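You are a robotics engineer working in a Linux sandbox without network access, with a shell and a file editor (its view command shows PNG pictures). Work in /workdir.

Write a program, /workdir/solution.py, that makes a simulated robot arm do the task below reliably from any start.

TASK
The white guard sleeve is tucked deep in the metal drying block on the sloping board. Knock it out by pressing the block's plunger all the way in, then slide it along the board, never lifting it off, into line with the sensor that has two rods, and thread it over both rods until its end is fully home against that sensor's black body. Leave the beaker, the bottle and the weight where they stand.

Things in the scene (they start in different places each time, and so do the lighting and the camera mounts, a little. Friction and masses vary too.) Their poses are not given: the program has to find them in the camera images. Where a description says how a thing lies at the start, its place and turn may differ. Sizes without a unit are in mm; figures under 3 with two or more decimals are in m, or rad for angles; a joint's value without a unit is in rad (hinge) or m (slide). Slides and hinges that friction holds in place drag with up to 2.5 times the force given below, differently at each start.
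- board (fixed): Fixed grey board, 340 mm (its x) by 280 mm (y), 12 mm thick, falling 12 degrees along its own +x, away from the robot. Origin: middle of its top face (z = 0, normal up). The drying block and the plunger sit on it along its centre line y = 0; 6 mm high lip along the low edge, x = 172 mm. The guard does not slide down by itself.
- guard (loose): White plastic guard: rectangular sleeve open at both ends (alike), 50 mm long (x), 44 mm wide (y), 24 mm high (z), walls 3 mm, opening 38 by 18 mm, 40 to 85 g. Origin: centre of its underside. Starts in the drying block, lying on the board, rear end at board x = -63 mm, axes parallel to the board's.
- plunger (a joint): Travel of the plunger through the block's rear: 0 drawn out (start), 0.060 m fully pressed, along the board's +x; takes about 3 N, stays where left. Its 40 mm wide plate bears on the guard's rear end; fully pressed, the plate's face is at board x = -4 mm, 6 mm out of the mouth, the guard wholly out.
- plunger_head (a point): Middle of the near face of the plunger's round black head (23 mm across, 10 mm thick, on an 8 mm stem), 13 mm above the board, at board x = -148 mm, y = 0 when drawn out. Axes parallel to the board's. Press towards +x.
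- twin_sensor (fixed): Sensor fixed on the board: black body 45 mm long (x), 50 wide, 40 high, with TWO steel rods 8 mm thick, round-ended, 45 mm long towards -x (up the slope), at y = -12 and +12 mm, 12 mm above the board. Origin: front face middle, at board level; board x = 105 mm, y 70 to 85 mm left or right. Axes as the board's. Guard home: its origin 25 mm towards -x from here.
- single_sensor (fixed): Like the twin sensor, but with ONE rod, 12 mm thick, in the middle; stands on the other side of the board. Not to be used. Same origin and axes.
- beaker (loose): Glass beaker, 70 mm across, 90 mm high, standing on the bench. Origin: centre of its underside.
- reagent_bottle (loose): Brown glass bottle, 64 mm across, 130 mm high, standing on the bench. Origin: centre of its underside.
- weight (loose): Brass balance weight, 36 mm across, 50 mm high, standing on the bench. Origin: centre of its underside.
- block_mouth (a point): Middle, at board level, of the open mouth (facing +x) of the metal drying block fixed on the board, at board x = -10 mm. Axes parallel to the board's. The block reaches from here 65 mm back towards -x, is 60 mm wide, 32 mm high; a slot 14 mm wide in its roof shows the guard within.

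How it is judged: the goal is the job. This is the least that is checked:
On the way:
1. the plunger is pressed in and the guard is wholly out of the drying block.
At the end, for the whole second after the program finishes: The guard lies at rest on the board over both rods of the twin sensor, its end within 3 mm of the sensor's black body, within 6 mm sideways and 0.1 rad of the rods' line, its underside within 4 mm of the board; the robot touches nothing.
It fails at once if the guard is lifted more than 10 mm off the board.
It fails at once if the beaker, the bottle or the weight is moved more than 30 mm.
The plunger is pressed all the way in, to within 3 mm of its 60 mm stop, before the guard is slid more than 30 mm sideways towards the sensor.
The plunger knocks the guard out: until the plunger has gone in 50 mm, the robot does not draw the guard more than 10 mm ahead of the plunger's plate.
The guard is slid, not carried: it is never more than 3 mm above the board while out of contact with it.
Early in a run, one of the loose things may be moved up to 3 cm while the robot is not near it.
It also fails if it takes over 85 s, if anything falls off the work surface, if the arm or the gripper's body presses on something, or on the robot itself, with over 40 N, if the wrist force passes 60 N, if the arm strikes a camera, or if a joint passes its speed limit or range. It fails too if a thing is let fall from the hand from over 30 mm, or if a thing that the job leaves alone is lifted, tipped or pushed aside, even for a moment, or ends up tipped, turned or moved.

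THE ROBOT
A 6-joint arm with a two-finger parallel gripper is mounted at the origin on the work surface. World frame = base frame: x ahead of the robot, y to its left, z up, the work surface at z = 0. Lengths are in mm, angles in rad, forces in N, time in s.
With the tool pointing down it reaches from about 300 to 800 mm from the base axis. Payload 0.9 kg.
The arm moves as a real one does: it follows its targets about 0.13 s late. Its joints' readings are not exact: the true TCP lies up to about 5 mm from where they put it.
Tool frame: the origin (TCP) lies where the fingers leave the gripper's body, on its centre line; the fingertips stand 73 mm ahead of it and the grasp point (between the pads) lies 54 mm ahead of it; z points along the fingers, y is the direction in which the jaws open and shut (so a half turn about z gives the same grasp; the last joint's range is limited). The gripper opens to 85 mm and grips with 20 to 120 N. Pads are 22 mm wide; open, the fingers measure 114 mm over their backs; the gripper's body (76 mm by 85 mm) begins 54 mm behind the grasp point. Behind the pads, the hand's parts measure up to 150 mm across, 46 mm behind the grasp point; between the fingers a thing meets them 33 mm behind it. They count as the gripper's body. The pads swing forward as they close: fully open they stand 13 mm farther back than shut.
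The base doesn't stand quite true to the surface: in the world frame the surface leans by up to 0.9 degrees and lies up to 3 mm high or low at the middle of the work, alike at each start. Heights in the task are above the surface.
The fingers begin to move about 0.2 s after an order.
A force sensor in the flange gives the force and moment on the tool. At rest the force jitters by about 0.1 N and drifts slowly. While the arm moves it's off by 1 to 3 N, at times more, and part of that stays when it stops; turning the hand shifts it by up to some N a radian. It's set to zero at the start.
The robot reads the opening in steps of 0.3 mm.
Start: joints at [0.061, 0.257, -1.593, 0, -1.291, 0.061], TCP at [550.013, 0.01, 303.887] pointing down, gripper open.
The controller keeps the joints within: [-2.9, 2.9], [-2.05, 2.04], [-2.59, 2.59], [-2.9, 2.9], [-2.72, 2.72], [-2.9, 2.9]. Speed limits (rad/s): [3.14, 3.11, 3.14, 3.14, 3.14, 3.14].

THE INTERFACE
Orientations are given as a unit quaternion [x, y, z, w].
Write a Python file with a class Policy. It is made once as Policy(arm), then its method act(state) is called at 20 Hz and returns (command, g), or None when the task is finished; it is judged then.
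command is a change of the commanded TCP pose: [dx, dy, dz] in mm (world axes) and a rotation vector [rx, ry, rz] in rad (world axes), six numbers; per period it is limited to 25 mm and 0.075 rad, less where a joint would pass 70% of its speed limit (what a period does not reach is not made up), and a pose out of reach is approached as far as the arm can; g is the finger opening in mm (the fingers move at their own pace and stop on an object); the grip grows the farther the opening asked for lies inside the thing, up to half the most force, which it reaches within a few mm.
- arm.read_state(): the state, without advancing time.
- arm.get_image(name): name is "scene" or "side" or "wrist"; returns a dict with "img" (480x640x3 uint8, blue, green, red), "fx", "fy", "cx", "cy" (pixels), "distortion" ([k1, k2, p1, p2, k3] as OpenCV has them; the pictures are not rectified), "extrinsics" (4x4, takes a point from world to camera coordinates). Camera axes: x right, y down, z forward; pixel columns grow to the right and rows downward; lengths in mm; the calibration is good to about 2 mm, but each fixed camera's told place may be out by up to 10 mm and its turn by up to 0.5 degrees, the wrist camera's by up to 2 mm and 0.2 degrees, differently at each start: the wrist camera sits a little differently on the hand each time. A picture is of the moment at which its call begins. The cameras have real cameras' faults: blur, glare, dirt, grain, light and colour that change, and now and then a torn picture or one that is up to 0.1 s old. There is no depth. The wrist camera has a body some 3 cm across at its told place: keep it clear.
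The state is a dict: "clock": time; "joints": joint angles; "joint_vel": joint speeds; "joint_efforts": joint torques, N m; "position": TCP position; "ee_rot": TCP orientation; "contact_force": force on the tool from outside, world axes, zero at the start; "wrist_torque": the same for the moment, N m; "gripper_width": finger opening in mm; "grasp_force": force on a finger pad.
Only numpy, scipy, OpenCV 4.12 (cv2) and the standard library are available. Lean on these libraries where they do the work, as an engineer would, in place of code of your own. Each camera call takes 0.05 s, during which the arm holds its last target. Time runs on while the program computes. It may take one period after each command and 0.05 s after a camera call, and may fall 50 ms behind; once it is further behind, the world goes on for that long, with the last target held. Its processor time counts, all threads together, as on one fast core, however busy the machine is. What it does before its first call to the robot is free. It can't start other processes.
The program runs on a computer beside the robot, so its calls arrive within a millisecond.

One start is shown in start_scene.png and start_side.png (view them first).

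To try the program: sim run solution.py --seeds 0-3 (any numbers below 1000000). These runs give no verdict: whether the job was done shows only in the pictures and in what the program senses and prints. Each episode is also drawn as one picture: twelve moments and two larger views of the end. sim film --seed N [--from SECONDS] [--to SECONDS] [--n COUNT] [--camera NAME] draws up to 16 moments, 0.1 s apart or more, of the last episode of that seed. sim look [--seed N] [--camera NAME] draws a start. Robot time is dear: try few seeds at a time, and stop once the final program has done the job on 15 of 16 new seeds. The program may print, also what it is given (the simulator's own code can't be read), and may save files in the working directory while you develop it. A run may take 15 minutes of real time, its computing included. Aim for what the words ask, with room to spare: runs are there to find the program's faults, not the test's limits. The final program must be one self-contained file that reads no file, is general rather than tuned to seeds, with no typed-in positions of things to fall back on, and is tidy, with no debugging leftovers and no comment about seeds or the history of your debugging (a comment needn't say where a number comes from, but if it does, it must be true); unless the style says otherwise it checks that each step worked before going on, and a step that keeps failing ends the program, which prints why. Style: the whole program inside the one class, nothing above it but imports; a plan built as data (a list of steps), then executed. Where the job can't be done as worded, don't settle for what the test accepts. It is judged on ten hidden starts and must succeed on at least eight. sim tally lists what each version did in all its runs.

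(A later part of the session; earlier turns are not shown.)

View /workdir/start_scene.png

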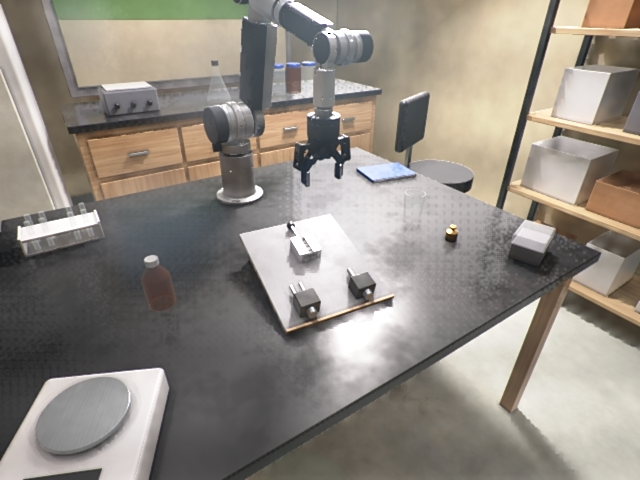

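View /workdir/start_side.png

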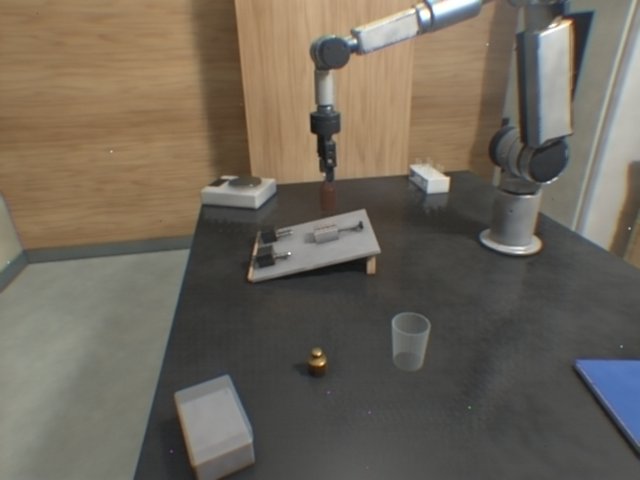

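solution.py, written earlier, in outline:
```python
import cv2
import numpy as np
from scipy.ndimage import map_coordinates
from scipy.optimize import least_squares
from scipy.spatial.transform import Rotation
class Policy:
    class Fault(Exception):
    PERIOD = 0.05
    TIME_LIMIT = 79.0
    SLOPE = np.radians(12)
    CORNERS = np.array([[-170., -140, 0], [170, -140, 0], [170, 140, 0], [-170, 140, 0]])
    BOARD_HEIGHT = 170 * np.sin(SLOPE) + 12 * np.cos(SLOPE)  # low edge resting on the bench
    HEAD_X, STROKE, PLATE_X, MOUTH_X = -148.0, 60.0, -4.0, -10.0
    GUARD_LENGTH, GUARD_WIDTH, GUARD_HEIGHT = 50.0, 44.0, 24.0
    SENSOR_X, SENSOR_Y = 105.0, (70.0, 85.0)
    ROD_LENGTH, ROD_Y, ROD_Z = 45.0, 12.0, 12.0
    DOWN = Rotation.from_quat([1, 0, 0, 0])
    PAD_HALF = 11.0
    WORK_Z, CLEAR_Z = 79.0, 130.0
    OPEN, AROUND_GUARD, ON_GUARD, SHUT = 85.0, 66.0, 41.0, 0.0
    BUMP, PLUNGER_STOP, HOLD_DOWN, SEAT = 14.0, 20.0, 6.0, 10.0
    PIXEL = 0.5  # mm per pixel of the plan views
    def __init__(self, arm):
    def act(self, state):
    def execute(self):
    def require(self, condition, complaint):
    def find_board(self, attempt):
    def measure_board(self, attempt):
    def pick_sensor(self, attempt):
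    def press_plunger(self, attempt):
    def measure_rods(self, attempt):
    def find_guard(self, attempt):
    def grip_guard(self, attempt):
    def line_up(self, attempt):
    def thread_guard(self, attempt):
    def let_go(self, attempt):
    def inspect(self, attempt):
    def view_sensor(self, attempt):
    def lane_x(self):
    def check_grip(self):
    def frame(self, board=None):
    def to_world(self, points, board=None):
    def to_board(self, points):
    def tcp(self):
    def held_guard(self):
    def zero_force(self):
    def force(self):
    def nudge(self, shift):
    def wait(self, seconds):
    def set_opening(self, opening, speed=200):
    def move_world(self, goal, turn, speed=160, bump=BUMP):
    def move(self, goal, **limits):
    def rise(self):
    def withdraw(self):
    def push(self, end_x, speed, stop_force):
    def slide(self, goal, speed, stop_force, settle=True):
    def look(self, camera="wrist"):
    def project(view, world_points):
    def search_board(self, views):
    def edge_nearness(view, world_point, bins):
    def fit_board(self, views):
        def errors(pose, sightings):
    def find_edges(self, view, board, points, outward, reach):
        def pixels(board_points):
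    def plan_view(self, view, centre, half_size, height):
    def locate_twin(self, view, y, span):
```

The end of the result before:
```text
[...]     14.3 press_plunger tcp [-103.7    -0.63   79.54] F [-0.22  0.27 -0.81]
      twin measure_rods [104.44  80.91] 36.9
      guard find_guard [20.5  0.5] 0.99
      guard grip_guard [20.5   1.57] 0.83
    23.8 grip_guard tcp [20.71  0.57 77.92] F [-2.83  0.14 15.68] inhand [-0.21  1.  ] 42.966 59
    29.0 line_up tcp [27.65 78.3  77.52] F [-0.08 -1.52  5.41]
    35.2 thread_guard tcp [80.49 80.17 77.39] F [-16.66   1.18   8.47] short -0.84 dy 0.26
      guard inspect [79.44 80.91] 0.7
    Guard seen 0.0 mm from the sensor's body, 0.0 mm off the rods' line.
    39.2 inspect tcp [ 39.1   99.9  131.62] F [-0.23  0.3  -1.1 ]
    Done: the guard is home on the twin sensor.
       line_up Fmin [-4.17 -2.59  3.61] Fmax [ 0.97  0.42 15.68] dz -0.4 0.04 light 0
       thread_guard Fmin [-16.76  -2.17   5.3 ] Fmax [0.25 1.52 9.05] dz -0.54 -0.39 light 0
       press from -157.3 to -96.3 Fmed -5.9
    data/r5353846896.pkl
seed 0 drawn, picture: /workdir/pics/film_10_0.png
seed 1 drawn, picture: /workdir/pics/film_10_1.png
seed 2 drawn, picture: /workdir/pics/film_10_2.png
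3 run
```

View /workdir/pics/film_10_0.png

```bash
cd /workdir; cat > m3.py <<'E'
import pickle,sys,cv2,numpy as np
from solution import Policy
P=Policy(None); rows=[]
which=sys.argv[1].split(',')
for f in sys.argv[2:]:
    d=pickle.load(open(f,'rb')); ims=[]
    for w in which:
        c=[r for r in d['rec'] if r[0]==w]
        if not c: ims.append(np.zeros((480,640,3),np.uint8)); continue
        ph,v,b,res=c[-1]; P.board=b; im=v['image'].copy()
        def pl(p,col): 
            for u in P.project(v,P.to_world(p)): cv2.drawMarker(im,tuple(int(round(x)) for x in u),col,cv2.MARKER_CROSS,9)
        if res:
            x,y=res[2][0]
            if res[0]=='twin': pl([[x,y-12,12],[x,y+12,12]],(0,0,255))
            else: pl([[x+a,y+c,24] for a in(-25,25) for c in(-22,22)],(0,0,255))
        ims.append(im)
    rows.append(np.hstack(ims))
m=np.vstack(rows); s=min(1,2000/max(m.shape)); cv2.imwrite('pics/m.png',cv2.resize(m,None,fx=s,fy=s,interpolation=cv2.INTER_AREA))
E
python3 m3.py measure_rods,find_guard,grip_guard,inspect data/r*.pkl
python3 - <<'E'
import pickle,numpy as np
np.set_printoptions(precision=2,suppress=True,linewidth=150)
d=pickle.load(open('/workdir/data/r5352445559.pkl','rb'))
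L=[l for l in d['log'] if l[0] in('grip_guard','line_up','thread_guard','let_go')]
for l in L[45::3]: print(l[0][:6],round(l[1],2),l[2],l[3]-l[2],l[4],round(l[5],1),round(l[6]))
E
```

View /workdir/pics/m.png

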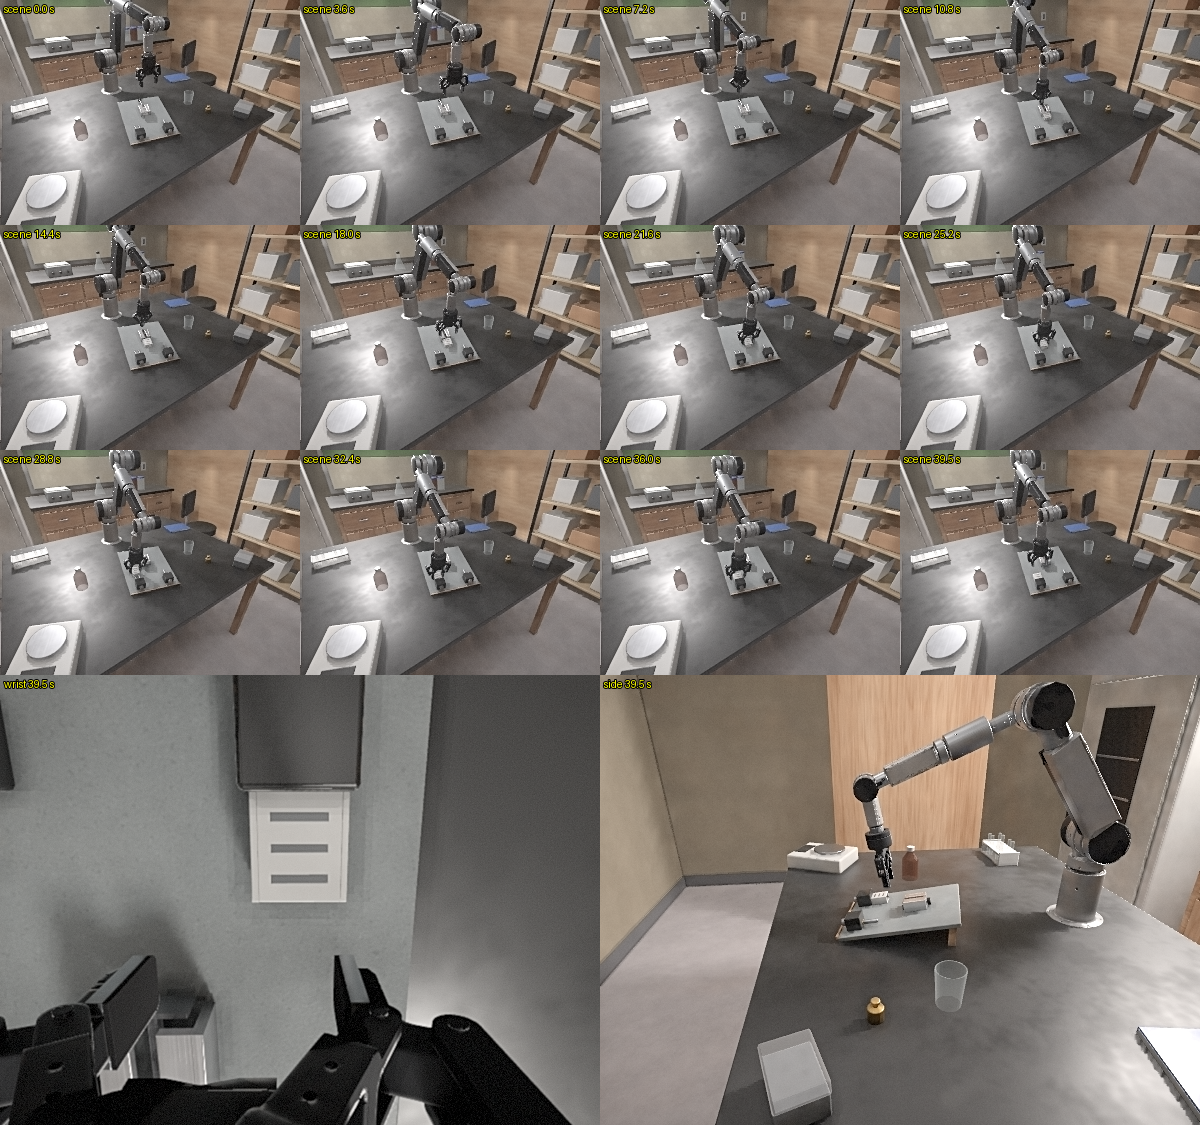

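```text
grip_g 21.05 [21.34  0.03 84.63] [-0.34 -1.03 -6.03] [-0.13 -0.51 -0.46] 66.1 0
grip_g 21.2 [21.17 -0.59 79.74] [-0.17 -0.41 -2.74] [ 0.78 -0.03 -1.16] 66.1 0
grip_g 21.35 [21.11 -0.93 77.81] [-0.11 -0.07 -0.81] [-0.14  0.33 -0.45] 66.1 0
grip_g 21.5 [21.14 -1.03 77.68] [-0.14  0.03 -0.68] [-0.43  0.24  0.02] 66.1 0
grip_g 21.65 [21.13 -1.05 77.66] [-0.13  0.05 -0.66] [0.06 0.22 0.14] 66.1 0
grip_g 21.8 [21.11 -1.06 77.63] [-0.11  0.06 -0.63] [0.02 0.08 0.32] 66.1 0
grip_g 21.95 [21.11 -1.07 77.64] [-0.11  0.07 -0.64] [0.19 0.05 0.12] 50.2 0
grip_g 22.1 [21.11 -1.06 77.64] [-0.11  0.06 -0.64] [0.11 0.07 0.17] 49.9 0
grip_g 22.25 [21.1  -1.07 77.64] [-0.1   0.07 -0.64] [0.16 0.13 0.12] 49.9 0
grip_g 22.4 [21.11 -1.06 77.64] [-0.11  0.06 -0.64] [-0.09  0.24  0.11] 49.1 0
grip_g 22.55 [21.1  -1.09 77.63] [-0.1   0.09 -0.63] [-0.03 -0.06  0.11] 47.4 0
grip_g 22.7 [21.1  -1.09 77.64] [-0.1   0.09 -0.64] [-0.21 -0.06  0.04] 46.0 0
grip_g 22.85 [21.11 -1.1  77.64] [-0.11  0.1  -0.64] [ 0.23 -0.26  0.01] 44.6 0
grip_g 23.0 [21.16 -1.13 77.8 ] [-0.16  0.13 -0.8 ] [-0.66  0.95  8.18] 43.5 25
grip_g 23.15 [21.22 -1.14 77.96] [-0.22  0.14 -0.96] [-2.03  2.15 17.32] 42.7 59
grip_g 23.3 [21.21 -1.15 77.96] [-0.21  0.15 -0.96] [-1.58  2.25 16.94] 42.7 59
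line_u 23.6 [21.21 -1.15 77.95] [ 1.99  0.15 -0.35] [-1.62  2.06 17.11] 42.7 59
line_u 23.75 [22.38 -1.39 78.  ] [4.12 0.43 0.12] [-1.73  0.25  8.43] 42.7 59
line_u 23.9 [25.3  -1.94 78.  ] [2.26 1.2  0.36] [-1.62 -0.06  8.13] 42.7 60
line_u 24.05 [26.6  -2.2  77.99] [0.95 1.81 0.57] [-1.67  0.36  7.19] 42.7 60
line_u 24.2 [26.61 -2.2  78.  ] [1.46 2.19 0.62] [-1.1   0.26  6.58] 42.7 60
line_u 24.35 [26.84 -2.25 78.01] [1.7  2.62 0.63] [-1.72 -0.08  6.33] 42.7 60
line_u 24.5 [27.2  -2.32 78.  ] [1.47 5.03 0.63] [-1.28  0.51  6.03] 42.7 60
line_u 24.65 [27.5  -1.25 78.03] [1.1  7.26 0.45] [ 0.22 -0.74  3.36] 42.7 60
line_u 24.8 [28.43  2.56 78.19] [-0.14  6.75 -0.36] [ 0.3  -0.28 -1.32] 42.7 61
line_u 24.95 [29.09  6.92 78.11] [-1.39  5.7  -0.2 ] [ 0.72 -2.93 10.47] 42.7 62
line_u 25.1 [28.66 10.29 78.14] [-1.54  5.64  0.19] [ 1.55 -3.06 10.05] 42.7 62
line_u 25.25 [27.96 13.76 78.18] [-1.16  5.47  0.48] [ 0.68 -2.16  8.64] 42.7 62
line_u 25.4 [27.47 17.2  78.21] [-0.76  5.33  0.63] [ 0.13 -2.46  7.47] 42.7 62
line_u 25.55 [27.26 20.57 78.24] [-0.54  5.26  0.65] [ 0.75 -2.82  5.97] 42.7 62
line_u 25.7 [27.24 23.88 78.28] [-0.46  5.24  0.71] [ 1.44 -2.37  6.9 ] 42.7 62
line_u 25.85 [27.27 27.2  78.29] [-0.43  5.22  0.78] [ 0.97 -1.9   6.91] 42.7 62
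line_u 26.0 [27.32 30.52 78.33] [-0.42  5.21  0.84] [ 0.34 -2.44  7.01] 42.7 62
line_u 26.15 [27.36 33.87 78.35] [-0.41  5.16  0.83] [-0.27 -2.22  5.67] 42.7 62
line_u 26.3 [27.41 37.16 78.38] [-0.42  5.16  0.82] [ 0.47 -2.67  6.34] 42.7 62
line_u 26.45 [27.46 40.45 78.42] [-0.44  5.18  0.79] [-0.22 -2.34  6.14] 42.7 62
line_u 26.6 [27.51 43.74 78.43] [-0.46  5.19  0.77] [ 0.36 -1.91  6.35] 42.7 62
line_u 26.75 [27.55 47.04 78.46] [-0.48  5.19  0.83] [-0.44 -2.54  6.39] 42.7 62
line_u 26.9 [27.56 50.35 78.5 ] [-0.46  5.17  0.89] [-0.03 -1.76  6.97] 42.7 62
line_u 27.05 [27.58 53.68 78.53] [-0.44  5.14  0.89] [ 0.01 -1.59  6.67] 42.7 62
line_u 27.2 [27.6  56.98 78.56] [-0.44  5.15  0.87] [ 0.27 -2.5   6.17] 42.7 62
line_u 27.35 [27.64 60.28 78.58] [-0.44  5.15  0.86] [-0.11 -2.03  6.49] 42.7 62
line_u 27.5 [27.69 63.56 78.61] [-0.46  5.16  0.82] [-0.29 -2.38  6.07] 42.7 62
line_u 27.65 [27.73 66.85 78.64] [-0.49  5.17  0.82] [ 0.24 -2.35  6.15] 42.7 62
line_u 27.8 [27.75 70.15 78.67] [-0.49  5.17  0.87] [-0.12 -2.11  6.52] 42.7 62
line_u 27.95 [27.77 73.47 78.69] [-0.49  3.48  0.84] [ 0.14 -1.92  5.77] 42.7 62
line_u 28.1 [27.78 75.48 78.71] [-0.51  1.47  0.88] [ 0.84 -2.15  6.56] 42.7 62
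line_u 28.25 [27.79 75.64 78.72] [-0.53  0.86  0.88] [ 0.58 -2.27  5.99] 42.7 62
line_u 28.4 [27.78 75.63 78.71] [-0.52  0.18  0.9 ] [ 0.95 -2.2   5.97] 42.7 62
thread 28.55 [27.78 75.63 78.71] [-0.13 -0.32  0.91] [ 0.59 -2.38  5.93] 42.7 62
thread 28.7 [27.79 75.64 78.72] [ 1.06 -0.46  0.91] [ 0.98 -2.47  5.79] 42.7 62
thread 28.85 [27.81 75.64 78.74] [ 2.23 -0.61  0.82] [ 0.06 -1.85  3.94] 42.7 61
thread 29.0 [28.82 75.97 78.89] [ 2.4  -1.18 -0.02] [ 1.05 -0.27 -0.52] 42.7 61
thread 29.15 [30.86 75.89 78.9 ] [ 1.53 -1.43 -0.8 ] [ 1.05  0.1  -1.26] 42.7 61
thread 29.3 [32.48 75.48 78.71] [ 1.07 -1.37 -1.23] [-0.77  0.38  0.8 ] 42.7 61
thread 29.45 [33.73 74.58 78.67] [ 1.02 -0.56 -1.55] [-0.94  0.24  3.72] 42.7 61
thread 29.6 [34.97 74.1  78.67] [ 1.    0.   -1.59] [-0.91  0.04  6.13] 42.7 62
thread 29.75 [36.19 73.98 78.66] [ 1.    0.23 -1.6 ] [-1.46 -0.36  5.92] 42.7 62
thread 29.9 [37.39 73.89 78.65] [ 1.02  0.42 -1.64] [-1.22 -0.3   5.49] 42.7 62
thread 30.05 [38.59 73.8  78.65] [ 1.03  0.57 -1.65] [-2.2  -0.33  6.32] 42.7 62
thread 30.2 [39.79 73.71 78.65] [ 1.01  0.72 -1.65] [-1.67  0.16  5.59] 42.7 62
thread 30.35 [41.08 73.63 78.66] [ 2.42  0.86 -1.68] [-1.17  0.06  5.53] 42.7 62
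thread 30.5 [43.43 73.44 78.64] [ 2.77  1.15 -1.68] [-0.55  0.45  6.12] 42.7 62
thread 30.65 [46.1  73.25 78.64] [ 2.8   1.53 -1.66] [-1.46  0.41  6.52] 42.7 62
thread 30.8 [48.75 73.05 78.63] [ 2.84  2.   -1.64] [-1.49 -0.43  6.64] 42.7 62
thread 30.95 [51.39 72.96 78.63] [ 2.9   2.42 -1.64] [-1.13 -0.56  5.82] 42.7 62
thread 31.1 [54.01 72.8  78.61] [ 2.97  2.99 -1.64] [-0.92 -0.3   5.63] 42.7 62
thread 31.25 [56.65 72.64 78.63] [ 3.03  3.61 -1.63] [-1.56 -0.07  6.43] 42.7 62
thread 31.4 [59.33 72.76 78.62] [ 3.05  3.98 -1.6 ] [-1.76 -0.86  6.23] 42.7 62
thread 31.55 [62.02 73.2  78.61] [ 3.04  3.9  -1.59] [-1.79 -0.94  5.97] 42.7 62
thread 31.7 [64.7  73.61 78.62] [ 3.07  3.71 -1.62] [-2.26 -0.34  5.73] 42.7 62
thread 31.85 [67.4  73.86 78.62] [ 3.07  3.58 -1.64] [-2.27 -0.01  6.3 ] 42.7 62
thread 32.0 [70.1  73.99 78.62] [ 3.07  3.53 -1.66] [-1.58 -0.21  6.11] 42.7 62
thread 32.15 [72.72 74.07 78.62] [ 1.5   3.47 -1.66] [-1.86 -0.46  6.2 ] 42.7 62
thread 32.3 [74.1  74.09 78.62] [ 0.87  3.44 -1.62] [-1.95 -0.67  6.42] 42.7 62
thread 32.45 [74.84 74.09 78.62] [ 0.88  3.43 -1.6 ] [-1.96 -0.02  6.15] 42.7 62
thread 32.6 [75.59 74.09 78.62] [ 0.88  3.43 -1.61] [-2.13 -0.49  5.73] 42.7 62
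thread 32.75 [76.33 74.08 78.61] [ 0.89  3.43 -1.58] [-2.63 -0.52  6.36] 42.7 62
thread 32.9 [77.08 74.07 78.62] [ 0.89  3.44 -1.58] [-1.82 -0.12  6.1 ] 42.7 62
thread 33.05 [77.41 74.06 78.6 ] [ 1.31  3.45 -1.43] [-4.51 -0.37  7.48] 42.7 62
thread 33.2 [77.57 74.05 78.62] [ 1.9   3.48 -1.28] [-7.18 -0.31  8.01] 42.7 62
thread 33.35 [77.73 74.02 78.61] [ 2.49  3.52 -1.03] [-9.6  -0.    8.14] 42.7 62
thread 33.5 [77.89 74.01 78.62] [ 3.08  3.56 -0.78] [-11.9    0.15   8.62] 42.7 62
thread 33.65 [78.05 74.   78.65] [ 3.42  3.58 -0.63] [-14.29   0.32   8.78] 42.7 62
thread 33.8 [78.15 73.99 78.66] [ 3.31  3.6  -0.64] [-15.34   0.24   9.28] 42.7 62
let_go 33.95 [78.17 73.99 78.67] [ 2.75  3.   -0.59] [-15.59   0.21   8.97] 42.7 62
let_go 34.1 [78.17 73.99 78.66] [ 1.1   1.2  -0.42] [-15.57   0.51   8.78] 42.7 62
let_go 34.25 [78.15 73.95 78.63] [ 0.02  0.03 -0.29] [-11.81  -0.76  11.73] 42.7 62
let_go 34.4 [78.04 73.94 78.61] [ 0.13  0.05 -0.27] [-9.57 -0.15 10.12] 42.7 62
let_go 34.55 [78.03 73.93 78.61] [ 0.14  0.05 -0.27] [-9.62 -0.24 10.78] 42.7 62
let_go 34.7 [78.03 73.92 78.62] [ 0.14  0.06 -0.28] [-9.53 -0.32 10.98] 42.7 62
let_go 34.85 [78.01 73.92 78.41] [ 0.16  0.07 -0.07] [-8.81 -0.9   9.83] 43.5 29
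let_go 35.0 [79.16 73.86 77.74] [-0.99  0.13  0.6 ] [-0.72 -1.1   0.6 ] 45.2 0
let_go 35.15 [78.54 73.92 76.95] [-0.37  0.06  1.39] [-0.19 -0.34  0.1 ] 46.9 0
let_go 35.3 [78.39 73.91 78.1 ] [-0.22  0.08  0.24] [-0.13 -0.11 -0.18] 48.0 0
let_go 35.45 [78.3 73.9 78.7] [-0.13  0.08 -0.36] [-0.64 -0.24 -0.33] 48.0 0
let_go 35.6 [78.26 73.9  78.83] [-0.09  0.08 -0.49] [-0.49 -0.44 -0.34] 48.0 0
let_go 35.75 [78.25 73.9  78.87] [-0.07  0.09 -0.53] [-0.59 -0.27 -0.38] 61.1 0
let_go 35.9 [78.26 73.9  78.91] [-0.09  0.08 -0.57] [-0.56 -0.13 -0.3 ] 66.1 0
let_go 36.05 [78.26 73.89 78.96] [-0.09  0.09  2.84] [-0.64 -0.27 -0.39] 66.1 0
let_go 36.2 [77.7  73.89 80.24] [ 0.49  0.07 11.02] [-0.73  0.21 -1.48] 66.1 0
let_go 36.35 [77.5  73.66 89.3 ] [ 0.72  0.28 14.87] [ 0.72 -1.03 -0.72] 66.1 0
let_go 36.5 [ 78.06  73.25 102.99] [ 0.18  0.67 14.1 ] [ 0.69 -0.36 -1.28] 66.1 0
let_go 36.65 [ 78.24  72.88 116.19] [ 0.02  1.03 10.35] [-0.44 -0.18 -0.42] 66.1 0
let_go 36.8 [ 78.3   72.62 126.01] [-0.03  1.28  3.99] [-0.27 -0.25 -1.85] 66.1 0
let_go 36.95 [ 78.31  72.81 130.12] [-0.05  1.09 -0.12] [-0.14 -1.   -0.06] 66.1 0
let_go 37.1 [ 78.24  73.37 130.42] [ 0.02  0.53 -0.42] [-0.03 -0.7  -0.11] 66.1 0
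```

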